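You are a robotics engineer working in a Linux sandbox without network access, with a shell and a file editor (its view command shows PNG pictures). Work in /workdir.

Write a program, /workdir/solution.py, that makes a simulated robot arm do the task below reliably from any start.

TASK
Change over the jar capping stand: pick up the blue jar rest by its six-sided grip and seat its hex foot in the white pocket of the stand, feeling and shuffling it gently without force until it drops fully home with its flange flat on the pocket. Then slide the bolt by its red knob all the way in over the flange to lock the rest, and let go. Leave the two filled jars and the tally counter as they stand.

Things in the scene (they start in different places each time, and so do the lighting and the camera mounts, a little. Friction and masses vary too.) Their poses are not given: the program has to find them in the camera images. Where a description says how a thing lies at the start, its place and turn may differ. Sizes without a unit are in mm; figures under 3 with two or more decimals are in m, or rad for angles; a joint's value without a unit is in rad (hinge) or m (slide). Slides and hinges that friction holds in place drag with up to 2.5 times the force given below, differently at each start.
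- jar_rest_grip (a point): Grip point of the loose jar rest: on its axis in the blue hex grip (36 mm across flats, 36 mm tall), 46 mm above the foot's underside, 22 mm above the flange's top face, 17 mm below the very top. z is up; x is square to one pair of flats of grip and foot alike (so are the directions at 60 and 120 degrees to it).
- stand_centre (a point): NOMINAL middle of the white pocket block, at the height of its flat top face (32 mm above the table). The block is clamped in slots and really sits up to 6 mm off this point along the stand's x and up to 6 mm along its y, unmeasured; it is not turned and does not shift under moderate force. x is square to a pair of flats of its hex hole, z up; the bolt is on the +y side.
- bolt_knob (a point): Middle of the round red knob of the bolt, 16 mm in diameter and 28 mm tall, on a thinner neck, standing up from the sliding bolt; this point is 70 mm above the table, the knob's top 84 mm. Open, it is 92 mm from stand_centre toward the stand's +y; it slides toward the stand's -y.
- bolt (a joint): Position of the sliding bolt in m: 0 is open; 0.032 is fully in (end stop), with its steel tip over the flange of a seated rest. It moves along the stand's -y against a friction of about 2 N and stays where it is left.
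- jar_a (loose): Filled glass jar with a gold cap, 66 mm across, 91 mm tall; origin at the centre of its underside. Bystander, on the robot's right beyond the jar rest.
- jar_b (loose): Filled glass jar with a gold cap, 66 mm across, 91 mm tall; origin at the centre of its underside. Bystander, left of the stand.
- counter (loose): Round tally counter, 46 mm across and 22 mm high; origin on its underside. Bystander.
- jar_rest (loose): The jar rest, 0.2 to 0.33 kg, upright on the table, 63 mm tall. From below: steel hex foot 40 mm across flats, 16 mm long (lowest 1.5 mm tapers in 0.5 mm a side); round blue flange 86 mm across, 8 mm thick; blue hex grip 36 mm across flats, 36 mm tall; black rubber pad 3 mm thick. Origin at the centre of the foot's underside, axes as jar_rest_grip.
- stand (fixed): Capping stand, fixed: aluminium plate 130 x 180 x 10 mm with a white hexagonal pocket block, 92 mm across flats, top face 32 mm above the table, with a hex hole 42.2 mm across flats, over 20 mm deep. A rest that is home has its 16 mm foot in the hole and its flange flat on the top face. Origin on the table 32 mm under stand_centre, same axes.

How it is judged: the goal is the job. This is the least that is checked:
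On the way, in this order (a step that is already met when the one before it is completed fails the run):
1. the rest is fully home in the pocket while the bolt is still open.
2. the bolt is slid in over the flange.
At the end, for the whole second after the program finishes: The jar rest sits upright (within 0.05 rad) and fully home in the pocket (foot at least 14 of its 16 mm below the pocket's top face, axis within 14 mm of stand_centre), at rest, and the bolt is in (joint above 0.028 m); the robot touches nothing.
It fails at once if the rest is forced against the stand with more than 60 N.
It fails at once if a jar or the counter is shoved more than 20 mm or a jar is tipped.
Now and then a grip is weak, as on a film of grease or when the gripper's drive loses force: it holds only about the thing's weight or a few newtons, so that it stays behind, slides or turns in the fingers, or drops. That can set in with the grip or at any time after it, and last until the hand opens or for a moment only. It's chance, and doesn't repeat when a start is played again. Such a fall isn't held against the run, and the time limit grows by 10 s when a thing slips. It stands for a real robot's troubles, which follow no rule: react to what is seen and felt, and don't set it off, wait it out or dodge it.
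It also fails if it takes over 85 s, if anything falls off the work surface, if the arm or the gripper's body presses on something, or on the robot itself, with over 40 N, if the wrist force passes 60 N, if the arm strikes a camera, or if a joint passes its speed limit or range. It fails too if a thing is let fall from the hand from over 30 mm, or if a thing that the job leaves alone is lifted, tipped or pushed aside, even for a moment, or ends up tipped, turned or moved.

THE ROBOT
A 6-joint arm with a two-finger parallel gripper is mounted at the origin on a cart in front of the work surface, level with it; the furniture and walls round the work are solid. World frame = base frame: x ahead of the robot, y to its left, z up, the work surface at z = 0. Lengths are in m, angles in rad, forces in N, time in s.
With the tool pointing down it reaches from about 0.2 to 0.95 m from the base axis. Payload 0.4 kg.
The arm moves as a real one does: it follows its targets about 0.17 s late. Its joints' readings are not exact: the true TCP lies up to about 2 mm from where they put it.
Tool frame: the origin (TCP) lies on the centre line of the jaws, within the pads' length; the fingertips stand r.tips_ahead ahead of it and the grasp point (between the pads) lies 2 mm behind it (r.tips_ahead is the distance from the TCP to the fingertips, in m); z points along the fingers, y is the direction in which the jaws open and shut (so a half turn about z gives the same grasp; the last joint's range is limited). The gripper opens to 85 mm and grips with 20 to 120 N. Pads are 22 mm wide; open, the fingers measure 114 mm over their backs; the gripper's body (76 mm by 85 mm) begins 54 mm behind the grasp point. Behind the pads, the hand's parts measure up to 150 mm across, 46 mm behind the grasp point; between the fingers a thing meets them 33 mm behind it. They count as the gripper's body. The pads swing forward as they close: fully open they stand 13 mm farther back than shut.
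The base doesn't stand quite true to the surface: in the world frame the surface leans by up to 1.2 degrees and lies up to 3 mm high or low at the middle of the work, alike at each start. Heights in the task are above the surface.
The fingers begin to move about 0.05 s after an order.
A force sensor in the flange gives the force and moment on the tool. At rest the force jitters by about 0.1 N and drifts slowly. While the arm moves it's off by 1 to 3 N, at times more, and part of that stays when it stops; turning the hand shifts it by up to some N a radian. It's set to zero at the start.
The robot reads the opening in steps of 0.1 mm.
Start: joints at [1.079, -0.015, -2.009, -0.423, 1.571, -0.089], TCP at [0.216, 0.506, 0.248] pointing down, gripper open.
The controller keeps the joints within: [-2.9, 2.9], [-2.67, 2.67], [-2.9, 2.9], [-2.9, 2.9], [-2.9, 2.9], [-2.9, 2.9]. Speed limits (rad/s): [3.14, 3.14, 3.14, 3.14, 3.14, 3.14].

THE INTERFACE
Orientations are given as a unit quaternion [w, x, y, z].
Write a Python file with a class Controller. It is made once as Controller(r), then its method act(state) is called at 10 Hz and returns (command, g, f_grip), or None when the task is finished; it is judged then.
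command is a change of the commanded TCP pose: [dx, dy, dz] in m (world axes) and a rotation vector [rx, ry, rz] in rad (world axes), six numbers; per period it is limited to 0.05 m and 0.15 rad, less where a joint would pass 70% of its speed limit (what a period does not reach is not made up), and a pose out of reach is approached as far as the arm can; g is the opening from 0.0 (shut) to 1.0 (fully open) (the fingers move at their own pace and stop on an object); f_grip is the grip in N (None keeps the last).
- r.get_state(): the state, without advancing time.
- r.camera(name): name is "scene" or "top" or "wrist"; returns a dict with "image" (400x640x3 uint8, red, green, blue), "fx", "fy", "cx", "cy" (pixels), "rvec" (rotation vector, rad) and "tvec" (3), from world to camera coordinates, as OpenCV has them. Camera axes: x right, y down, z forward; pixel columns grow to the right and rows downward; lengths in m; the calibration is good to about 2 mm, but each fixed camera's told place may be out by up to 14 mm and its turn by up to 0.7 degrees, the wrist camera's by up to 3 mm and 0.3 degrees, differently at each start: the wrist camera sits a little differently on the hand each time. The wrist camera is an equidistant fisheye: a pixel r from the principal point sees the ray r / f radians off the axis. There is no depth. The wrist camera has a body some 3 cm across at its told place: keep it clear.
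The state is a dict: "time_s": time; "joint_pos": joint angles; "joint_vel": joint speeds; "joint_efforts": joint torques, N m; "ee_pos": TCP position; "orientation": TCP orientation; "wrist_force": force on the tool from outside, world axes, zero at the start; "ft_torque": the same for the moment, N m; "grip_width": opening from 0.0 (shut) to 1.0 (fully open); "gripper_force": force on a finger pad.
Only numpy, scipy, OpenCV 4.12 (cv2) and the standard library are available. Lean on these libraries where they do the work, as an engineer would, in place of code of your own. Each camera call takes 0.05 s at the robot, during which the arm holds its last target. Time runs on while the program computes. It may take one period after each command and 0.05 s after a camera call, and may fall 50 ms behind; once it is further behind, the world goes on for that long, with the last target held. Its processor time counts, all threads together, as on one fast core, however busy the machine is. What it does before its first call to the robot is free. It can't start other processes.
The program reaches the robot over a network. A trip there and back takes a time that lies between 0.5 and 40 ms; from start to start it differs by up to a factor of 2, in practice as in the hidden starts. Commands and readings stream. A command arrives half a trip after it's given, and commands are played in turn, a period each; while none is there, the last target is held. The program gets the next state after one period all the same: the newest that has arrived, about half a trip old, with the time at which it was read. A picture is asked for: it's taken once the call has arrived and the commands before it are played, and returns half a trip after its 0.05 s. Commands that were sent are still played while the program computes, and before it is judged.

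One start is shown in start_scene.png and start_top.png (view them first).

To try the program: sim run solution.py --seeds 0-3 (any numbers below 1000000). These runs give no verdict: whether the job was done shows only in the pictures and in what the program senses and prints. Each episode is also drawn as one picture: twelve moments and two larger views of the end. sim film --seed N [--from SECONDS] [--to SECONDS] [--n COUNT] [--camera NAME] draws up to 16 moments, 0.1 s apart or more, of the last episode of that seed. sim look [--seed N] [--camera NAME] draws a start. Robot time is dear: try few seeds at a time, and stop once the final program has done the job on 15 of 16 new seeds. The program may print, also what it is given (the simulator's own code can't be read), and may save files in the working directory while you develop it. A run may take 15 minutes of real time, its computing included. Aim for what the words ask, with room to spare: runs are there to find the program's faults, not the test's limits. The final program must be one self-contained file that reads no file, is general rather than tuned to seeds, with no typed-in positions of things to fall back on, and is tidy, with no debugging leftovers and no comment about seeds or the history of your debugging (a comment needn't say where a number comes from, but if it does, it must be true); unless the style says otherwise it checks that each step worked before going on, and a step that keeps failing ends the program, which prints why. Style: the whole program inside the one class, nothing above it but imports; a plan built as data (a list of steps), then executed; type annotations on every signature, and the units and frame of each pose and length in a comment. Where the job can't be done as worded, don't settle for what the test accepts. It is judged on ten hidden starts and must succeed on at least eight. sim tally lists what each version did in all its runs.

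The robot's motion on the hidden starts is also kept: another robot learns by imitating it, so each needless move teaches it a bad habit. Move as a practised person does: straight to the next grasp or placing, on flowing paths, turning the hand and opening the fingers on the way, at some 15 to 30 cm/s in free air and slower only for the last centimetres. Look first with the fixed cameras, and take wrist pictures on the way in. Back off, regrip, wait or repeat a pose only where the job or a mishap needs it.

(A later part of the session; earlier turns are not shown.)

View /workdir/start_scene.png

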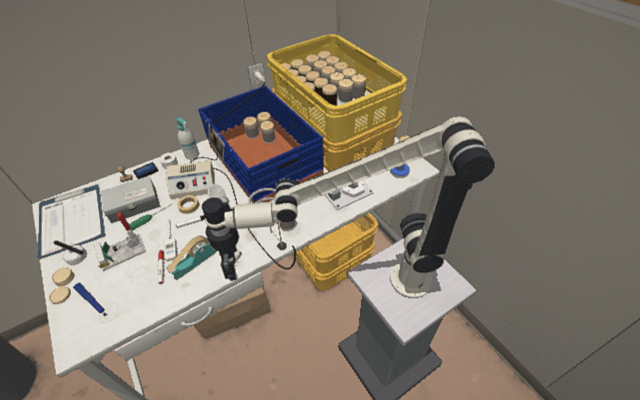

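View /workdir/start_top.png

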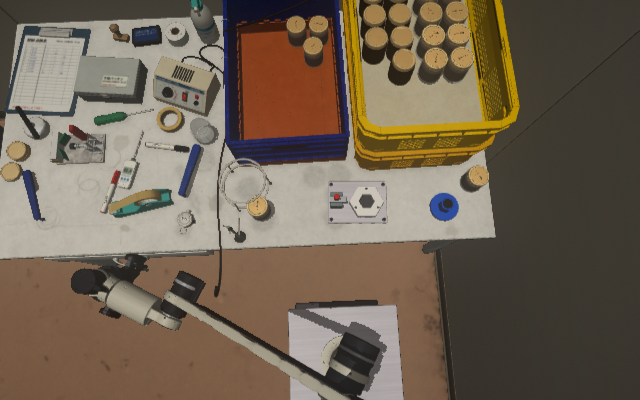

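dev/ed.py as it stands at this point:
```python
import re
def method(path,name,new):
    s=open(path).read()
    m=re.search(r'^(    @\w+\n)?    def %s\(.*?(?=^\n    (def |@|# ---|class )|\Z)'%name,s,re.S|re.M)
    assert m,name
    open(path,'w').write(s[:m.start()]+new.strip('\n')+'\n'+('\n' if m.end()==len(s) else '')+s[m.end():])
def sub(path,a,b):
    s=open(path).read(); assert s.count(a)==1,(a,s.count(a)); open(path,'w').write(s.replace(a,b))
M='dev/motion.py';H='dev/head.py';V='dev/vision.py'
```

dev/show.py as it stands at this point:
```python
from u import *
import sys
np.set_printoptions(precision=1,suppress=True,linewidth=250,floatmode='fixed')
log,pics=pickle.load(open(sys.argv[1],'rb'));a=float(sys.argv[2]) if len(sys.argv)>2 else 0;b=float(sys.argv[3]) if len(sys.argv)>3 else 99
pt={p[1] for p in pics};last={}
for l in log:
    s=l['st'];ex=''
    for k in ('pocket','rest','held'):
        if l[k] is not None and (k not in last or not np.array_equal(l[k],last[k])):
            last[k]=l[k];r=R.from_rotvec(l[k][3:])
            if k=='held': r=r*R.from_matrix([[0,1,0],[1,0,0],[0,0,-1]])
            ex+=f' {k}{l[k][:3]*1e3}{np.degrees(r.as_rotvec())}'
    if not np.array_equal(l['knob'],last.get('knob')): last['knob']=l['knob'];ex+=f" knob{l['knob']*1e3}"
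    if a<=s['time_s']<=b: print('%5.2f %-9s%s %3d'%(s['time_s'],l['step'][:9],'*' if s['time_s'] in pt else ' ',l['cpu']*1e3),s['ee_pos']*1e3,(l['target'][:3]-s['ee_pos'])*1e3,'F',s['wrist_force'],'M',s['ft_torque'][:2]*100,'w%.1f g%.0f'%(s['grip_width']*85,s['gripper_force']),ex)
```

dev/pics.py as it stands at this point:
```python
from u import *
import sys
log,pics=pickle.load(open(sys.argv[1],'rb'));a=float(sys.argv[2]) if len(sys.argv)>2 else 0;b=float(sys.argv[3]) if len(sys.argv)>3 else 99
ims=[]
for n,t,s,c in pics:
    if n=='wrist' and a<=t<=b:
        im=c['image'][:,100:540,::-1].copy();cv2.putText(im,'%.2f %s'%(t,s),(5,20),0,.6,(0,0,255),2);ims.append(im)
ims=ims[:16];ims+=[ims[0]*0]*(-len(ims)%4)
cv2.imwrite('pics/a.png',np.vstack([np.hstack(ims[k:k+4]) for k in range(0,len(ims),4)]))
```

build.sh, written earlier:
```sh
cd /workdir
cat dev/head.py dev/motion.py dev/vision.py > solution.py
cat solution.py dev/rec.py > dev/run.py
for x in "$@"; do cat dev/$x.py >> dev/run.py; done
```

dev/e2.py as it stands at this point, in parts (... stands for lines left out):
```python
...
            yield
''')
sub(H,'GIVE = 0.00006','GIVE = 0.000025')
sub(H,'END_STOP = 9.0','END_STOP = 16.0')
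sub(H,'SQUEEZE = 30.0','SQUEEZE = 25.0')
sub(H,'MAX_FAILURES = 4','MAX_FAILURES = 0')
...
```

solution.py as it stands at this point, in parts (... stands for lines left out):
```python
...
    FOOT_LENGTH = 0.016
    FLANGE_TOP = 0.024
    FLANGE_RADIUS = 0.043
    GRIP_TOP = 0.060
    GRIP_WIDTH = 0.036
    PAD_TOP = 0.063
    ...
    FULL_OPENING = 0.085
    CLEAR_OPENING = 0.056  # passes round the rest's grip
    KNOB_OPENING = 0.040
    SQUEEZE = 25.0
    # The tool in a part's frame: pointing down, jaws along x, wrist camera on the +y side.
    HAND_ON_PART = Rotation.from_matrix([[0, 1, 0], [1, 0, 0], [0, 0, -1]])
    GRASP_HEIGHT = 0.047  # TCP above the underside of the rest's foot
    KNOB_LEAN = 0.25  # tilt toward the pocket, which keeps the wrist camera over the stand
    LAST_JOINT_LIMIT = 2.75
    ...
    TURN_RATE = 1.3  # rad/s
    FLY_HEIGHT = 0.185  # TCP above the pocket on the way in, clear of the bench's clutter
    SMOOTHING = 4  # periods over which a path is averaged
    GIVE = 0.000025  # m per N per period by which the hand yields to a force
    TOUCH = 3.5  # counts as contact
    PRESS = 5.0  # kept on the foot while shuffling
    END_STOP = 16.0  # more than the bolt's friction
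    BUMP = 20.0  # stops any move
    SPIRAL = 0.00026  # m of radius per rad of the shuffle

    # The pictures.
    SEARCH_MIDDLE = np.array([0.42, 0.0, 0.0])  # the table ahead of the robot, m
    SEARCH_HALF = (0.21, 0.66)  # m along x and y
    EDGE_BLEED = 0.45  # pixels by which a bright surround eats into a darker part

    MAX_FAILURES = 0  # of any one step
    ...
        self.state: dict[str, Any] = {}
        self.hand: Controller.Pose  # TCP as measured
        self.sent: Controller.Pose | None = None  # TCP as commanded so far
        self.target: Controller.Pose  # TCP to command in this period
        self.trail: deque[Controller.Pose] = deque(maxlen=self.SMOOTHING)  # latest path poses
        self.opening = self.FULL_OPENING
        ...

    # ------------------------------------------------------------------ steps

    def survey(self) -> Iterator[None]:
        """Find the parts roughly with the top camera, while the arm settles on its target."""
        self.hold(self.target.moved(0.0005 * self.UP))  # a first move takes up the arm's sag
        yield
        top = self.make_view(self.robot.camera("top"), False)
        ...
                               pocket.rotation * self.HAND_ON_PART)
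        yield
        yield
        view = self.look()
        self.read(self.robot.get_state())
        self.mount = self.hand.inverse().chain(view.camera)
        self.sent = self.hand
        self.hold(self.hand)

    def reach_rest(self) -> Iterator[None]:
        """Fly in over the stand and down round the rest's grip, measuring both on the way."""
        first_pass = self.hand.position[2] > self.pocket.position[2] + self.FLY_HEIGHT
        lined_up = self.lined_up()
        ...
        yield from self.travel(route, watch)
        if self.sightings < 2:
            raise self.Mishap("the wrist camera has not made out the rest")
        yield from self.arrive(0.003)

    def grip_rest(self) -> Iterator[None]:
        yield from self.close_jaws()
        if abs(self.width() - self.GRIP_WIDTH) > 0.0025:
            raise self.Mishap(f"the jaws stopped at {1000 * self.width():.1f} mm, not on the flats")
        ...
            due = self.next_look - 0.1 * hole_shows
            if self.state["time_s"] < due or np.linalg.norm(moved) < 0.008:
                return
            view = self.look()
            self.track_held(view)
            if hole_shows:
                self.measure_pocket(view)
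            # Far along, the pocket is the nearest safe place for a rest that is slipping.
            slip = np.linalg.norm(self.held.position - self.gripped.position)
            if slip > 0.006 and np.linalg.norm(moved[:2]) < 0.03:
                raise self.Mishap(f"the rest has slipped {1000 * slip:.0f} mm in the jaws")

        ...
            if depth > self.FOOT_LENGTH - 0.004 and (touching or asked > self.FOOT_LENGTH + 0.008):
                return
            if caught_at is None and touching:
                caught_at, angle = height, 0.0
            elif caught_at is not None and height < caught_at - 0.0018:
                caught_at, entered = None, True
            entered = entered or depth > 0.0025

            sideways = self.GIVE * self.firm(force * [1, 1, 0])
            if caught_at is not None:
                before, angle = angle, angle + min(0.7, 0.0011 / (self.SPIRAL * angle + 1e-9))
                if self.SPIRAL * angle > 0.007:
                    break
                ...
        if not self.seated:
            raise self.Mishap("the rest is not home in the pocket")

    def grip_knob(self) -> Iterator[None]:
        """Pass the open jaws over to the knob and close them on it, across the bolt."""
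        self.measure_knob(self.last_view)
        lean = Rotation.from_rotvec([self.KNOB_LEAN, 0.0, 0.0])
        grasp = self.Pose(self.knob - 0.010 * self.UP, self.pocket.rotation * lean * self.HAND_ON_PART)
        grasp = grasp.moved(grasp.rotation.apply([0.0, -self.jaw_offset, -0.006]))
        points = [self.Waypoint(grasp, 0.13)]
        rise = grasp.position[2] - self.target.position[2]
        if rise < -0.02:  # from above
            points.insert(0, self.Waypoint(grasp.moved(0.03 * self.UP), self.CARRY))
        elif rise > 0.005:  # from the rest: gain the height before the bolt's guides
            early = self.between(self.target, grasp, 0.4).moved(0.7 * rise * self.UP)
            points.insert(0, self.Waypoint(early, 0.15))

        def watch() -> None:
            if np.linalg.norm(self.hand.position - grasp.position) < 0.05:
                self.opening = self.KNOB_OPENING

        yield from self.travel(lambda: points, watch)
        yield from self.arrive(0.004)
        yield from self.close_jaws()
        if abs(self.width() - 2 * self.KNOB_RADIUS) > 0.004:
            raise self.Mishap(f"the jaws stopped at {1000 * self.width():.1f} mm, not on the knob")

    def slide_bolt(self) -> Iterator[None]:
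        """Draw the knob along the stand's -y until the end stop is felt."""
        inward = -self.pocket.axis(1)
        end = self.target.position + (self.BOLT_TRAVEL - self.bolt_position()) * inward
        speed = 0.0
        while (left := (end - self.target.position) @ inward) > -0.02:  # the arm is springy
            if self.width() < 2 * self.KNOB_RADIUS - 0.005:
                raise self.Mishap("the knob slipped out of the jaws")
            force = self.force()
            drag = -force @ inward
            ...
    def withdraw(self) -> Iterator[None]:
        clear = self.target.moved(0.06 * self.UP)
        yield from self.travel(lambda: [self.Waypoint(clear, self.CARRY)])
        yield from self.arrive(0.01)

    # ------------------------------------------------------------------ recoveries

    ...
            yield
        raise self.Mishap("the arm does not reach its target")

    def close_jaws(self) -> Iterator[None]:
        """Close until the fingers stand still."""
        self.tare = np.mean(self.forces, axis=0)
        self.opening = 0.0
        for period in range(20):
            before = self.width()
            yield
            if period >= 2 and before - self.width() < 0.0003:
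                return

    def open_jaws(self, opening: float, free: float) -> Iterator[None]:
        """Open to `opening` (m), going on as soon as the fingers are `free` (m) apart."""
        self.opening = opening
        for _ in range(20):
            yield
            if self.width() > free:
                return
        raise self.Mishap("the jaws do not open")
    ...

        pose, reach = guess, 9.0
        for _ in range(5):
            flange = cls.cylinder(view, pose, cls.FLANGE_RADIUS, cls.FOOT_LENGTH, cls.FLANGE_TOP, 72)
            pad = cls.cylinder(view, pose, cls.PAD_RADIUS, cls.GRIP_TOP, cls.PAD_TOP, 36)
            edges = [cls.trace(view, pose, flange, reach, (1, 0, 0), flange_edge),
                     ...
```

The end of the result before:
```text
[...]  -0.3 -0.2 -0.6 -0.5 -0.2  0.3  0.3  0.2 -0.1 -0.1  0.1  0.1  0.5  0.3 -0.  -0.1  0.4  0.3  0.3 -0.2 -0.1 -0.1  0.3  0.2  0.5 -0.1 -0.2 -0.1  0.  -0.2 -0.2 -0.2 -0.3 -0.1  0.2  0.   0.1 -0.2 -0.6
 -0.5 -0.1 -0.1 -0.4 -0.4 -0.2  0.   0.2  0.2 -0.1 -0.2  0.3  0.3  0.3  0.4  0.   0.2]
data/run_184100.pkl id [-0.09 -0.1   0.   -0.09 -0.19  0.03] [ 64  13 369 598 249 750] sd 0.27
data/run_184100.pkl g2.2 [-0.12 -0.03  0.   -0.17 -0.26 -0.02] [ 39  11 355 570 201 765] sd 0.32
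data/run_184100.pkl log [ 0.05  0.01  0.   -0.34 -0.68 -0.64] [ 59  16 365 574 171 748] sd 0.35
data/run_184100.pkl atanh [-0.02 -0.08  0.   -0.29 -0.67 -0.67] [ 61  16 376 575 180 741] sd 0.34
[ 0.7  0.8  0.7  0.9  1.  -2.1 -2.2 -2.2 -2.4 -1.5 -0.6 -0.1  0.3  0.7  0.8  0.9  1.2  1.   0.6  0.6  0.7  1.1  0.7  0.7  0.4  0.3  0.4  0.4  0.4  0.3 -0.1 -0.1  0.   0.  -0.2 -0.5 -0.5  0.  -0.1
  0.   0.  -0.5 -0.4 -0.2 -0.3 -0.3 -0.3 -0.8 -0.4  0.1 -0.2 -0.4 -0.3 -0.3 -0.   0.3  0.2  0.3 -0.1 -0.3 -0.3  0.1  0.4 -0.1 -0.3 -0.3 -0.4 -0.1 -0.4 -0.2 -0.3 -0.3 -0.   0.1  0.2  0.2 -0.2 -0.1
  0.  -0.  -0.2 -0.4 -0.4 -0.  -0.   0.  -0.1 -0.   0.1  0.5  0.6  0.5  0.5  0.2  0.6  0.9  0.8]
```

```bash
cd /workdir; cat > dev/e3.py <<'E'
from ed import *
sub(M,'''    def survey(self) -> Iterator[None]:
        """Find the parts roughly with the top camera, while the arm settles on its target."""
        self.hold(self.target.moved(0.0005 * self.UP))  # a first move takes up the arm's sag
        yield
''','''    def survey(self) -> Iterator[None]:
        """Find the parts roughly with the top camera."""
''')
sub(M,'''        yield
        yield
        view = self.look()
        self.read(self.robot.get_state())
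        self.mount = self.hand.inverse().chain(view.camera)
        self.sent = self.hand
        self.hold(self.hand)
''','''        yield
        self.mount = self.hand.inverse().chain(self.look().camera)
''')
sub(M,'''        yield from self.arrive(0.003)
''','''        yield from self.arrive()
''')
sub(M,'''        yield from self.arrive(0.004)
''','''        yield from self.arrive()
''')
sub(M,'''        yield from self.arrive(0.01)
''','''        yield from self.arrive()
''')
method(M,'arrive','''
    def arrive(self) -> Iterator[None]:
        """Let the lagging arm come almost to a stop at its target."""
        for _ in range(10):
            before = self.hand.position
            yield
            if (np.linalg.norm(self.hand.position - before) < 0.002
                    and np.linalg.norm(self.hand.position - self.target.position) < 0.006):
                return
        raise self.Mishap("the arm does not reach its target")
''')
method(M,'close_jaws','''
    def close_jaws(self) -> Iterator[None]:
        """Close until the fingers stand still."""
        self.tare = np.mean(self.forces, axis=0)
        self.opening = 0.0
        for period in range(20):
            before = self.width()
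            yield
            if period == 0 and not self.anchored:
                # Commands are relative and the first reading was off the arm's own target.
                # Here it stands still and touches nothing, so the two agree.
                self.sent, self.anchored = self.hand, True
                self.hold(self.hand)
            if period >= 2 and before - self.width() < 0.0003:
                return
''')
sub(M,'''        self.target: Controller.Pose  #''','''        self.anchored = False  # whether `sent` has been matched to the arm at a standstill
        self.target: Controller.Pose  #''')
sub(M,'''                caught_at, angle = height, 0.0
''','''                caught_at, angle = height, 0.0
                self.hold(self.target.moved((height - 0.0008 - self.target.position[2]) * self.UP))
''')
sub(M,'angle + min(0.7, 0.0011 / (self.SPIRAL * angle + 1e-9))','angle + min(0.8, 0.0014 / (self.SPIRAL * angle + 1e-9))')
method(M,'grip_knob','''
    def grip_knob(self) -> Iterator[None]:
        """Pass the open jaws over to the knob and close them on it, across the bolt."""
        self.measure_knob(self.last_view)
        lean = Rotation.from_rotvec([self.KNOB_LEAN, 0.0, 0.0])
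        rotation = self.pocket.rotation * lean * self.HAND_ON_PART
        offset = rotation.apply([0.0, -self.jaw_offset, -0.006]) - 0.010 * self.UP
        start = self.target
        rise = (self.knob + offset - start.position)[2]

        def route() -> list[Controller.Waypoint]:
            grasp = self.Pose(self.knob + offset, rotation)
            points = [self.Waypoint(grasp, 0.13)]
            if rise < -0.02:  # from above
                points.insert(0, self.Waypoint(grasp.moved(0.03 * self.UP), self.CARRY))
            elif rise > 0.005:  # from the rest: gain the height before the bolt's guides
                early = self.between(start, grasp, 0.4).moved(0.7 * rise * self.UP)
                points.insert(0, self.Waypoint(early, 0.15))
            return points

        def watch() -> None:
            near = np.linalg.norm(self.hand.position - self.knob - offset) < 0.05
            if near and self.opening > self.KNOB_OPENING:
                self.opening = self.KNOB_OPENING
                self.measure_knob(self.look())

        yield from self.travel(route, watch)
        yield from self.arrive()
        yield from self.close_jaws()
        if abs(self.width() - 2 * self.KNOB_RADIUS) > 0.004:
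            raise self.Mishap(f"the jaws stopped at {1000 * self.width():.1f} mm, not on the knob")
''')
sub(H,'GIVE = 0.000025','GIVE = 0.00002')
sub(H,'END_STOP = 16.0','END_STOP = 9.0')
sub(H,'SQUEEZE = 25.0','SQUEEZE = 22.0')
sub(H,'SPIRAL = 0.00026','SPIRAL = 0.0003')
sub(H,'GRASP_HEIGHT = 0.047','GRASP_HEIGHT = 0.046')
sub(H,'EDGE_BLEED = 0.45','EDGE_BLEED = 0.5')
sub(H,'''    GRIP_TOP =''','''    FLANGE_OUTLINE = 0.0424  # the radius that its outline shows in pictures
    GRIP_TOP =''')
sub(V,'cls.cylinder(view, pose, cls.FLANGE_RADIUS,','cls.cylinder(view, pose, cls.FLANGE_OUTLINE,')
E
python3 dev/e3.py; cat > dev/x1.py <<'E'
B2=Controller
class Controller(B2):
    BOLT_OK=0
    def release_knob(s):
        try: yield from B2.release_knob(s)
        except s.Mishap as e: print(e)
    def withdraw(s):
        yield from B2.withdraw(s)
        for y,z in ((0.0,.075),(-.03,.07)):
            p=s.Pose(s.pocket.place(np.array([0,y,z])),s.pocket.rotation*s.HAND_ON_PART)
            yield from s.travel(lambda:[s.Waypoint(p,.15)]); yield from s.arrive(); yield
            s.measure_knob(s.look()); print('travel',s.bolt_position())
E
sh dev/build.sh x1 && sim run dev/run.py --seeds 20 | tee /tmp/o; f=$(grep -o 'data/run.*pkl' /tmp/o); python3 dev/show.py $f 2; python3 dev/pics.py $f 6.5
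```

View /workdir/pics/a.png

```text
seed 20: ran (17.13 s)
  peaks (forces smoothed over 0.04 s; joint_speed as a share of its limit): {'wrist_N': 20.02, 'joint_speed': 0.29}
  printed:
    the bolt is only 29.5 mm in
    travel 0.02995996400497897
    travel 0.03125290633055997
    15.8 s: the rest is seated and the bolt is in.
    data/run_180114.pkl
seed 20 drawn, picture: /workdir/pics/film_8_20.png
1 run
 2.00 reach res    0 [405.3 119.1 224.7] [ 33.2 -68.8  -5.0] F [-2.6  0.2  1.0] M [-0.3  3.0] w85.0 g0 
 2.10 reach res    0 [417.9  93.2 223.0] [ 30.1 -67.6  -6.5] F [-0.3  1.2  1.1] M [-0.6  2.0] w85.0 g0 
 2.20 reach res*  58 [430.4  67.1 221.6] [ 21.9 -64.4 -10.8] F [-2.5 -1.2  1.5] M [-0.7  0.1] w85.0 g0  pocket[464.2  16.7  35.8][0.0 0.0 0.9] rest[ 401.2 -145.3    0.0][0.0 0.0 0.0]
 2.35 reach res    0 [443.7  34.0 218.4] [  7.9 -52.3 -15.9] F [-3.1 -0.5  0.8] M [-0.4  1.2] w85.0 g0 
 2.45 reach res    0 [448.6  15.0 214.5] [ -2.9 -52.4 -23.1] F [-2.1  1.1 -0.0] M [0.1 1.6] w85.0 g0 
 2.55 reach res*  71 [452.0  -5.2 210.5] [-13.9 -50.6 -31.1] F [-2.3 -0.4  1.0] M [ 0.3 -1.9] w85.0 g0  pocket[464.8  17.0  36.3][0.0 0.0 0.8]
 2.71 reach res    0 [448.2 -31.5 198.4] [-17.7 -42.6 -30.9] F [-0.8  1.1  1.2] M [ 0.3 -0.6] w85.0 g0 
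 2.81 reach res    0 [443.6 -45.4 189.7] [-20.6 -47.1 -34.2] F [-1.6  1.0  1.6] M [-0.7 -0.1] w85.0 g0 
 2.91 reach res*  45 [437.0 -62.4 178.7] [-21.6 -47.4 -33.8] F [-1.3  0.7  1.9] M [-0.9  1.0] w85.0 g0  rest[ 399.8 -143.0    6.1][ 0.0  0.0 12.1]
 3.06 reach res    0 [427.1 -86.4 163.6] [-18.4 -38.3 -27.3] F [-1.0 -1.2  2.8] M [-1.0 -0.9] w85.0 g0 
 3.16 reach res    0 [421.6 -99.3 155.0] [-17.7 -35.8 -24.3] F [-2.2 -0.1  0.9] M [-1.0  2.5] w79.4 g0 
 3.26 reach res*  44 [ 414.7 -115.1  146.2] [-13.6 -25.6 -18.1] F [-1.4 -1.0  1.8] M [-1.4  0.1] w65.9 g0  rest[ 400.3 -142.6    6.3][0.0 0.0 3.0]
 3.41 reach res    1 [ 407.0 -131.1  137.2] [ -7.0 -11.8 -12.4] F [-1.8 -1.6  1.4] M [-3.8  1.0] w55.9 g0 
 3.51 reach res    0 [ 404.2 -137.2  134.1] [ -4.0  -5.5 -14.6] F [-3.1 -1.1  0.1] M [-3.5  3.6] w55.9 g0 
 3.61 reach res*  30 [ 402.7 -140.6  130.6] [ -2.4  -2.1 -19.4] F [-2.2 -2.0  0.8] M [-3.1  1.8] w55.9 g0  rest[ 400.5 -142.8    6.2][ 0.0  0.0 -2.6]
 3.76 reach res    0 [ 402.1 -141.7  124.0] [ -1.7  -1.0 -24.1] F [-1.8 -1.0  2.2] M [-2.9  0.5] w55.9 g0 
 3.86 reach res    0 [ 402.3 -141.8  117.9] [ -1.9  -0.9 -29.4] F [-3.8 -1.3  2.3] M [-2.0  1.3] w55.9 g0 
 3.96 reach res*  40 [ 402.4 -141.8  108.7] [ -1.9  -1.0 -30.6] F [-1.3 -1.0  1.1] M [-1.6  1.1] w55.9 g0  rest[ 400.6 -142.8    5.9][ 0.0  0.0 -5.3]
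 4.11 reach res    0 [ 402.2 -141.7   94.9] [ -1.6  -1.1 -26.2] F [-1.6 -0.1  0.7] M [-1.5 -0.4] w55.9 g0 
 4.21 reach res    0 [ 402.4 -141.8   86.5] [ -1.8  -1.0 -25.3] F [-0.8 -1.3  0.4] M [-1.1  1.0] w55.9 g0 
 4.31 reach res    1 [ 402.4 -141.8   77.4] [ -1.8  -1.1 -21.3] F [-1.9 -0.2  0.2] M [-1.7 -0.2] w55.9 g0 
 4.41 reach res    1 [ 402.3 -141.7   69.2] [ -1.7  -1.1 -16.2] F [-1.0  0.1  1.0] M [-1.9  0.1] w55.9 g0 
 4.51 reach res    0 [ 402.3 -141.6   62.9] [ -1.7  -1.2 -11.0] F [-1.3  0.0  1.3] M [-1.2  0.6] w55.9 g0 
 4.61 reach res    0 [ 402.4 -141.5   58.5] [-1.8 -1.3 -6.6] F [-0.3 -0.3 -0.1] M [-1.4  1.8] w55.9 g0 
 4.71 reach res    0 [ 402.4 -141.5   56.1] [-1.8 -1.3 -4.2] F [-1.1 -0.7  0.7] M [-1.1  0.8] w55.9 g0 
 4.81 grip rest    0 [ 402.5 -141.5   55.1] [-1.9 -1.3 -3.2] F [-1.2 -0.1  0.6] M [-1.2  0.2] w55.9 g0 
 4.91 grip rest    0 [ 402.6 -141.5   54.8] [0.0 0.0 0.0] F [-1.1 -0.2  0.4] M [-1.9  0.1] w50.1 g0 
 5.01 grip rest    0 [ 402.8 -141.6   54.9] [-0.2  0.0 -0.1] F [ 0.1 -0.9 -1.0] M [ -8.3 -16.0] w36.7 g22 
 5.11 carry    *  24 [ 402.8 -141.5   54.9] [-0.2  0.0  2.7] F [-1.6 -0.2  2.2] M [2.3 5.6] w36.7 g23  held[-2.1 -0.1 49.4][-0.0 -0.8 -0.0]
 5.26 carry        0 [ 402.8 -141.5   54.9] [-0.2  0.0  8.2] F [-1.7 -0.2  2.2] M [1.2 4.2] w36.7 g23 
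 5.36 carry        0 [ 401.7 -141.1   55.0] [ 1.0 -0.5 16.3] F [-1.8 -0.8 -1.5] M [-0.5  0.7] w36.7 g22 
 5.46 carry        1 [ 400.6 -140.6   58.1] [ 2.0 -0.9 24.3] F [-1.9 -0.6 -1.2] M [-3.4  1.1] w36.7 g22 
 5.56 carry    *  34 [ 399.8 -140.2   64.2] [ 4.5  2.7 26.5] F [-1.9  0.1 -1.7] M [-0.1  2.8] w36.7 g22  held[-2.1 -0.1 49.5][ 0.0 -0.9 -0.0]
 5.71 carry        1 [ 401.0 -140.6   76.8] [ 6.6 11.4 19.4] F [-3.0 -0.1 -2.4] M [-5.3  4.3] w36.7 g22 
 5.81 carry        0 [ 402.5 -138.5   84.3] [ 9.9 21.8 14.7] F [-1.9 -0.8 -2.8] M [-5.7  3.9] w36.7 g22 
 5.91 carry    *  20 [ 405.6 -132.8   91.2] [13.3 32.7  7.9] F [-1.2 -0.9 -1.5] M [-6.0  2.0] w36.7 g22  held[-2.2 -0.1 49.5][-0.0 -0.9 -0.0]
 6.07 carry        0 [ 411.5 -118.6   97.1] [13.9 35.4  2.0] F [-1.6 -0.7 -1.6] M [-0.3  2.4] w36.7 g22 
 6.17 carry        0 [ 415.9 -107.5   98.3] [16.0 41.1  0.6] F [-0.9 -0.1 -0.7] M [1.0 2.2] w36.7 g22 
 6.27 carry    *  60 [422.0 -93.0  99.6] [16.5 43.2 -0.9] F [-2.0  0.6 -0.9] M [-3.1  3.2] w36.7 g22  pocket[465.6  16.9  36.9][0.0 0.0 1.2] held[-2.2 -0.0 49.5][ 0.0 -1.0 -0.0]
 6.42 carry        0 [430.6 -69.6  99.9] [14.5 36.6 -1.3] F [-1.9  0.8 -0.9] M [12.4 -3.5] w36.7 g22 
 6.52 carry    *  60 [435.3 -58.0  99.6] [16.4 41.8 -1.1] F [-1.8 -1.3 -1.7] M [-0.9 -1.6] w36.7 g22  pocket[465.6  17.1  36.9][0.0 0.0 0.7] held[-2.2 -0.0 49.5][ 0.0 -1.0 -0.0]
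 6.67 carry        0 [443.2 -35.8  99.2] [14.6 34.5 -1.2] F [-1.6  0.7 -1.9] M [8.7 3.7] w36.7 g22 
 6.77 carry        0 [447.9 -25.2  98.7] [14.1 34.6 -2.1] F [-3.1 -0.7 -1.0] M [-1.5  0.1] w36.7 g22 
 6.87 carry    *  23 [453.7 -10.8  98.4] [11.0 26.9 -4.1] F [-2.7 -0.7 -0.8] M [-1.0  0.8] w36.7 g22  held[-2.2 -0.0 49.4][ 0.0 -1.0 -0.0]
 7.02 carry        0 [460.1   6.7  97.0] [ 5.5 11.7 -5.0] F [-2.1 -0.6 -0.4] M [-1.8  0.1] w36.7 g22 
 7.12 carry        0 [462.7  11.9  95.3] [ 3.0  6.5 -5.1] F [-1.6 -1.9 -1.4] M [-6.1  0.2] w36.7 g22 
 7.22 carry    *  23 [464.4  16.3  93.1] [ 1.3  2.1 -3.8] F [-1.5 -0.2 -1.1] M [-1.2  0.7] w36.7 g22  held[-2.2 -0.0 49.4][ 0.0 -1.0 -0.0]
 7.37 seat         0 [465.2  18.2  90.5] [ 0.6  0.1 -2.1] F [-2.2 -0.7 -1.9] M [-1.9  2.8] w36.7 g22 
 7.47 seat         0 [465.5  17.6  89.6] [ 0.3  0.9 -2.1] F [-1.7  0.1 -1.2] M [0.4 1.1] w36.7 g22 
 7.57 seat         0 [465.8  16.8  88.8] [-0.1  2.1 -2.2] F [-2.3 -0.6 -2.2] M [-2.5  2.9] w36.7 g22 
 7.67 seat         0 [466.1  17.1  88.1] [-0.5  2.0 -2.4] F [-1.7 -0.3 -1.9] M [0.0 2.7] w36.7 g22 
 7.77 seat     *  24 [466.4  17.7  87.4] [-0.9  1.6 -2.6] F [-2.4  0.1 -1.5] M [-1.3  1.6] w36.7 g22  held[-2.2 -0.0 49.4][ 0.0 -1.1 -0.0]
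 7.92 seat         0 [466.8  18.6  86.7] [-1.5  0.6 -2.7] F [-1.9 -0.4 -1.4] M [-2.2  1.4] w36.7 g22 
 8.02 seat         0 [467.0  19.0  86.2] [-2.1  0.1 -3.2] F [-1.7 -0.2 -1.4] M [-2.7  0.8] w36.7 g22 
 8.12 seat         0 [466.5  19.2  85.1] [-1.7 -0.3 -3.0] F [-2.0 -0.0 -1.3] M [-2.5  1.2] w36.7 g22 
 8.22 seat         0 [465.7  19.2  83.8] [-1.0 -0.5 -2.6] F [-1.7 -0.1 -1.3] M [-7.0  2.6] w36.7 g22 
 8.32 seat     *  35 [465.4  19.2  82.8] [-0.7 -0.4 -3.6] F [-2.3 -1.0 -1.6] M [-14.9  -6.8] w36.7 g22  held[-2.3 -0.0 49.4][ 0.0 -1.1 -0.0]
 8.47 seat         0 [465.3  19.3  81.6] [-0.5 -0.5 -4.4] F [-1.2 -1.8 -1.1] M [-19.9 -16.6] w36.7 g22 
 8.57 seat         0 [465.2  19.3  80.3] [-0.5 -0.5 -5.1] F [-0.9 -1.5 -1.7] M [-22.1 -23.6] w36.7 g22 
 8.67 seat         0 [465.2  19.2  78.5] [-0.5 -0.5 -5.3] F [-0.7 -1.6 -1.1] M [-21.7 -30.6] w36.7 g22 
 8.77 seat         0 [465.2  19.2  76.6] [-0.5 -0.4 -4.2] F [-0.4 -1.9 -1.3] M [-19.6 -39.1] w36.7 g22 
 8.87 seat     *  34 [465.2  19.1  74.7] [-0.4 -0.4 -3.3] F [-0.0 -1.7 -0.6] M [-16.1 -47.2] w36.7 g22  held[-2.3  0.0 49.4][ 0.0 -1.2 -0.0]
 9.03 seat         0 [465.2  19.1  72.9] [-0.4 -0.3 -2.3] F [ 0.5 -1.5 -0.6] M [-11.4 -55.3] w36.7 g22 
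 9.12 seat         0 [465.2  19.0  72.0] [-0.4 -0.3 -2.4] F [ 1.0 -1.3 -1.0] M [ -9.2 -60.4] w36.7 g22 
 9.22 seat         0 [465.2  19.0  71.2] [-0.4 -0.3 -2.4] F [ 0.9 -0.5 -0.6] M [ -7.2 -65.0] w36.7 g22 
 9.32 seat         0 [465.1  19.0  70.2] [-0.3 -0.3 -2.4] F [ 1.1 -0.5  0.0] M [ -5.9 -70.6] w36.7 g22 
 9.43 release r*  26 [465.2  19.0  69.4] [0.0 0.0 0.0] F [ 0.7 -0.5  3.0] M [ -5.5 -45.2] w36.7 g22  rest[465.3  17.6  20.0][-0.2 -0.1  0.8] held[-2.4  0.0 49.3][-0.0 -1.3 -0.0]
 9.57 grip knob*  60 [464.6  19.8  68.1] [0.6 2.7 2.8] F [-2.0 -0.4  0.9] M [0.2 2.1] w42.6 g0  rest[465.3  17.5  20.0][  0.0   0.0 -11.1] knob[466.5 113.5  88.9]
 9.72 grip knob    0 [464.0  19.0  67.6] [ 1.4 10.3  6.4] F [-1.7 -1.1  0.7] M [-3.9  1.3] w55.9 g0 
 9.82 grip knob    0 [463.3  20.9  67.6] [ 2.2 18.6 10.6] F [-2.5 -0.3  0.5] M [-5.2  1.0] w55.9 g0 
 9.93 grip knob    0 [462.7  26.0  69.4] [ 3.0 27.0 12.9] F [-2.2 -1.9  0.2] M [-6.7  1.1] w55.9 g0 
10.03 grip knob    0 [463.6  34.3  73.6] [ 2.3 31.9 11.1] F [-1.5 -1.5  0.6] M [-7.1  0.2] w55.9 g0 
10.12 grip knob    0 [464.7  45.7  78.3] [ 1.4 33.7  7.3] F [-1.5 -1.6 -0.9] M [-6.6  1.0] w55.9 g0 
10.22 grip knob    0 [465.4  58.3  81.8] [ 0.9 34.0  3.4] F [-1.1 -2.0  0.9] M [-9.3 -0.4] w55.9 g0 
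10.32 grip knob*  17 [465.6  71.3  83.7] [ 0.7 31.3  1.2] F [-1.6 -2.1  1.0] M [-11.4   0.2] w55.9 g0  knob[465.8 115.5  88.9]
10.47 grip knob    0 [465.5  89.0  85.3] [ 0.7 20.7 -0.5] F [-2.2 -1.9  1.0] M [-12.9   1.6] w50.1 g0 
10.57 grip knob    0 [465.7  98.0  85.2] [ 0.4 15.4 -0.6] F [-1.6 -1.2  1.9] M [-15.8  -1.2] w40.1 g0 
10.68 grip knob    0 [465.8 105.3  84.9] [ 0.0  8.7 -0.2] F [-2.5 -0.8  0.5] M [-15.7   0.3] w40.0 g0 
10.78 grip knob    0 [465.8 110.5  84.6] [0.1 3.5 0.1] F [-2.0 -0.7  1.6] M [-15.4   0.2] w40.0 g0 
10.88 grip knob    0 [465.7 112.9  84.4] [0.1 1.1 0.3] F [-2.5 -1.6  1.6] M [-17.5   0.6] w40.0 g0 
10.97 grip knob    0 [465.8 113.7  84.4] [0.1 0.3 0.3] F [-2.4 -1.2  1.0] M [-17.5   0.2] w40.0 g0 
11.07 grip knob    0 [465.8 113.8  84.4] [0.0 0.2 0.3] F [-2.7 -1.6  1.4] M [-18.5  -0.1] w34.2 g0 
11.18 grip knob    0 [466.0 113.4  84.4] [-0.1  0.6  0.3] F [-2.7 -1.3  1.9] M [-18.2  -0.2] w19.4 g0 
11.28 grip knob    0 [465.6 113.6  84.2] [0.3 0.3 0.5] F [-16.7  -5.8  16.0] M [-41.7 258.5] w14.9 g27 
11.38 slide bol    0 [465.6 113.6  84.2] [ 0.0 -2.1  0.7] F [-16.7  -5.1  15.3] M [-28.5 274.6] w14.9 g27 
11.47 slide bol    0 [465.6 113.6  84.2] [-0.2 -7.1  1.0] F [-17.0  -5.0  14.9] M [-21.8 277.4] w14.9 g27 
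11.57 slide bol    0 [465.5 113.6  84.3] [ -0.2 -13.1   1.1] F [-13.9  -3.0  11.1] M [-14.3 220.7] w14.9 g27 
11.68 slide bol    0 [465.4 112.6  84.5] [ -0.1 -18.2   0.9] F [-7.4  3.8  2.8] M [ 49.6 108.6] w14.9 g26 
11.78 slide bol    0 [465.5 108.1  84.5] [ -0.2 -19.7   0.9] F [-6.9  3.2  1.3] M [43.4 91.4] w14.9 g26 
11.88 slide bol    0 [465.6 102.6  84.6] [ -0.2 -19.8   0.8] F [-5.9  4.0  0.9] M [42.5 80.8] w14.9 g26 
11.97 slide bol    0 [465.7  96.8  84.6] [ -0.3 -16.0   0.8] F [-6.5  2.3  1.6] M [41.9 80.0] w14.9 g26 
12.07 slide bol    0 [465.7  91.4  84.7] [ -0.4 -12.6   0.7] F [-6.3  2.3  2.5] M [40.5 82.9] w14.9 g26 
12.18 slide bol    0 [465.8  87.5  84.7] [ -0.5 -10.7   0.7] F [-5.7  1.9  1.0] M [37.5 80.0] w14.9 g26 
12.28 slide bol    1 [465.8  84.9  84.7] [ -0.6 -10.0   0.7] F [-6.0  1.4  1.3] M [36.1 75.5] w14.9 g26 
12.38 slide bol    0 [465.8  81.6  84.8] [-0.5 -8.8  0.6] F [-3.9  2.3 -0.2] M [33.5 39.8] w14.9 g26 
12.47 release k    0 [465.7  81.1  84.9] [0.0 0.0 0.0] F [ 2.5 12.0 -8.2] M [158.6 -84.8] w14.9 g25 
12.57 release k    0 [466.2  75.8  84.7] [-0.5  5.3  0.2] F [-2.3  0.7  2.0] M [-1.4 -2.0] w20.8 g0 
12.68 withdraw *  24 [466.1  77.7  85.0] [-0.4  3.4  4.4] F [-1.6 -1.2  1.5] M [-16.5  -4.0] w35.6 g0  knob[466.0  83.9  88.9]
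12.82 withdraw     1 [466.2  78.2  85.3] [-0.5  2.9 13.1] F [-1.5 -1.3  1.1] M [-18.6  -2.6] w40.0 g0 
12.93 withdraw     1 [465.3  78.8  87.0] [ 0.4  2.3 25.0] F [-2.1 -1.5  1.1] M [-19.6   0.7] w40.0 g0 
13.03 withdraw     1 [464.6  79.6  92.9] [ 1.1  1.5 34.0] F [-1.8 -0.8  0.5] M [-19.6   1.1] w40.0 g0 
13.12 withdraw     0 [465.0  80.1 103.8] [ 0.7  1.0 33.6] F [-4.2 -0.3  0.7] M [-19.6   0.7] w40.0 g0 
13.22 withdraw     0 [465.4  80.3 117.0] [ 0.3  0.8 26.5] F [-2.7 -1.8  0.9] M [-18.4  -0.0] w40.0 g0 
13.32 withdraw     0 [465.7  80.4 128.9] [ 0.0  0.7 16.1] F [-2.7 -1.0  1.7] M [-18.3   0.7] w40.0 g0 
13.43 withdraw     0 [465.7  80.5 137.3] [-0.0  0.6  7.6] F [-1.6 -2.6  2.8] M [-18.7  -2.1] w40.0 g0 
13.53 withdraw     0 [465.6  80.7 141.7] [0.1 0.4 3.2] F [-2.4 -1.1  1.7] M [-18.2  -0.4] w40.0 g0 
13.62 withdraw     0 [465.4  80.9 143.4] [ 0.3 -3.1 -0.2] F [-2.8 -0.7  1.9] M [-18.6   0.4] w40.0 g0 
13.72 withdraw     0 [465.4  80.9 143.8] [ 0.3 -9.8 -4.1] F [-2.4 -1.3  1.5] M [-18.2  -0.6] w40.0 g0 
13.82 withdraw     0 [465.3  79.2 143.4] [  0.3 -18.0  -8.8] F [-2.2 -0.6  1.7] M [-17.6  -0.4] w40.0 g0 
13.93 withdraw     0 [466.3  75.1 142.6] [ -0.6 -27.3 -14.9] F [-2.5 -1.6  0.5] M [-16.1   1.3] w40.0 g0 
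14.03 withdraw     0 [467.3  68.2 139.6] [ -1.7 -33.1 -18.4] F [-2.2  0.5  0.1] M [-9.1  0.4] w40.0 g0 
14.12 withdraw     0 [467.5  57.0 133.9] [ -1.9 -31.3 -17.5] F [-1.6 -0.1 -0.1] M [-11.6  -0.1] w40.0 g0 
14.22 withdraw     0 [467.6  44.9 127.6] [ -2.0 -25.1 -14.4] F [-4.1 -0.9  1.3] M [-8.0  0.9] w40.0 g0 
14.32 withdraw     0 [467.6  33.3 122.2] [ -2.0 -16.2 -10.3] F [-2.0 -0.8  0.4] M [-15.7   1.7] w40.0 g0 
14.43 withdraw     0 [467.6  25.6 118.1] [-2.0 -8.6 -6.3] F [-1.0 -0.5  0.6] M [-4.8  1.9] w40.0 g0 
14.53 withdraw     0 [467.0  20.8 115.1] [-1.4 -3.7 -3.2] F [-2.2  0.1 -1.0] M [-2.7  2.9] w40.0 g0 
14.62 withdraw     0 [466.5  18.6 113.3] [-0.8 -1.6 -1.4] F [-2.1 -0.8  0.5] M [-1.7  2.0] w40.0 g0 
14.72 withdraw     0 [466.1  17.7 112.5] [-0.5 -0.7 -0.6] F [-1.6 -0.4  0.6] M [-1.0  1.6] w40.0 g0 
14.82 withdraw *  14 [465.9  17.4 112.0] [-0.2 -4.1 -0.8] F [-2.6  0.1  0.8] M [-0.4  1.9] w40.0 g0  knob[466.2  83.5  88.9]
14.97 withdraw     0 [465.7  17.0 111.7] [  0.0 -11.1  -1.7] F [-2.0 -0.2  0.8] M [0.0 1.5] w40.0 g0 
15.07 withdraw     0 [465.7  15.7 111.2] [  0.2 -17.3  -2.5] F [-1.2 -0.4  0.9] M [-0.5  0.6] w40.0 g0 
15.18 withdraw     0 [465.8  11.2 110.3] [  0.2 -20.2  -2.8] F [-3.0 -1.5  1.0] M [-2.0 -0.0] w40.0 g0 
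15.28 withdraw     1 [465.8   3.7 109.2] [  0.2 -16.6  -2.3] F [-1.6 -0.1 -0.1] M [-0.6  1.1] w40.0 g0 
15.38 withdraw     0 [465.9  -4.1 108.0] [ 0.1 -8.9 -1.1] F [-1.4 -0.7  1.0] M [-0.2  2.3] w40.0 g0 
15.47 withdraw     0 [465.8 -10.9 107.1] [ 0.2 -2.1 -0.3] F [-2.2  0.1  0.7] M [-1.0  0.5] w40.0 g0 
15.57 withdraw     0 [465.8 -13.0 106.7] [0.2 0.1 0.1] F [-2.1 -0.1  0.5] M [-1.8  1.3] w40.0 g0 
15.68 withdraw     0 [465.9 -13.4 106.6] [0.1 0.4 0.3] F [-2.3 -0.5  0.4] M [-1.2  1.4] w40.0 g0 
15.78 withdraw *  17 [465.9 -13.3 106.6] [0.1 0.3 0.3] F [-2.1 -0.2  0.7] M [-0.5  1.2] w40.0 g0  knob[466.3  82.2  88.9]
```

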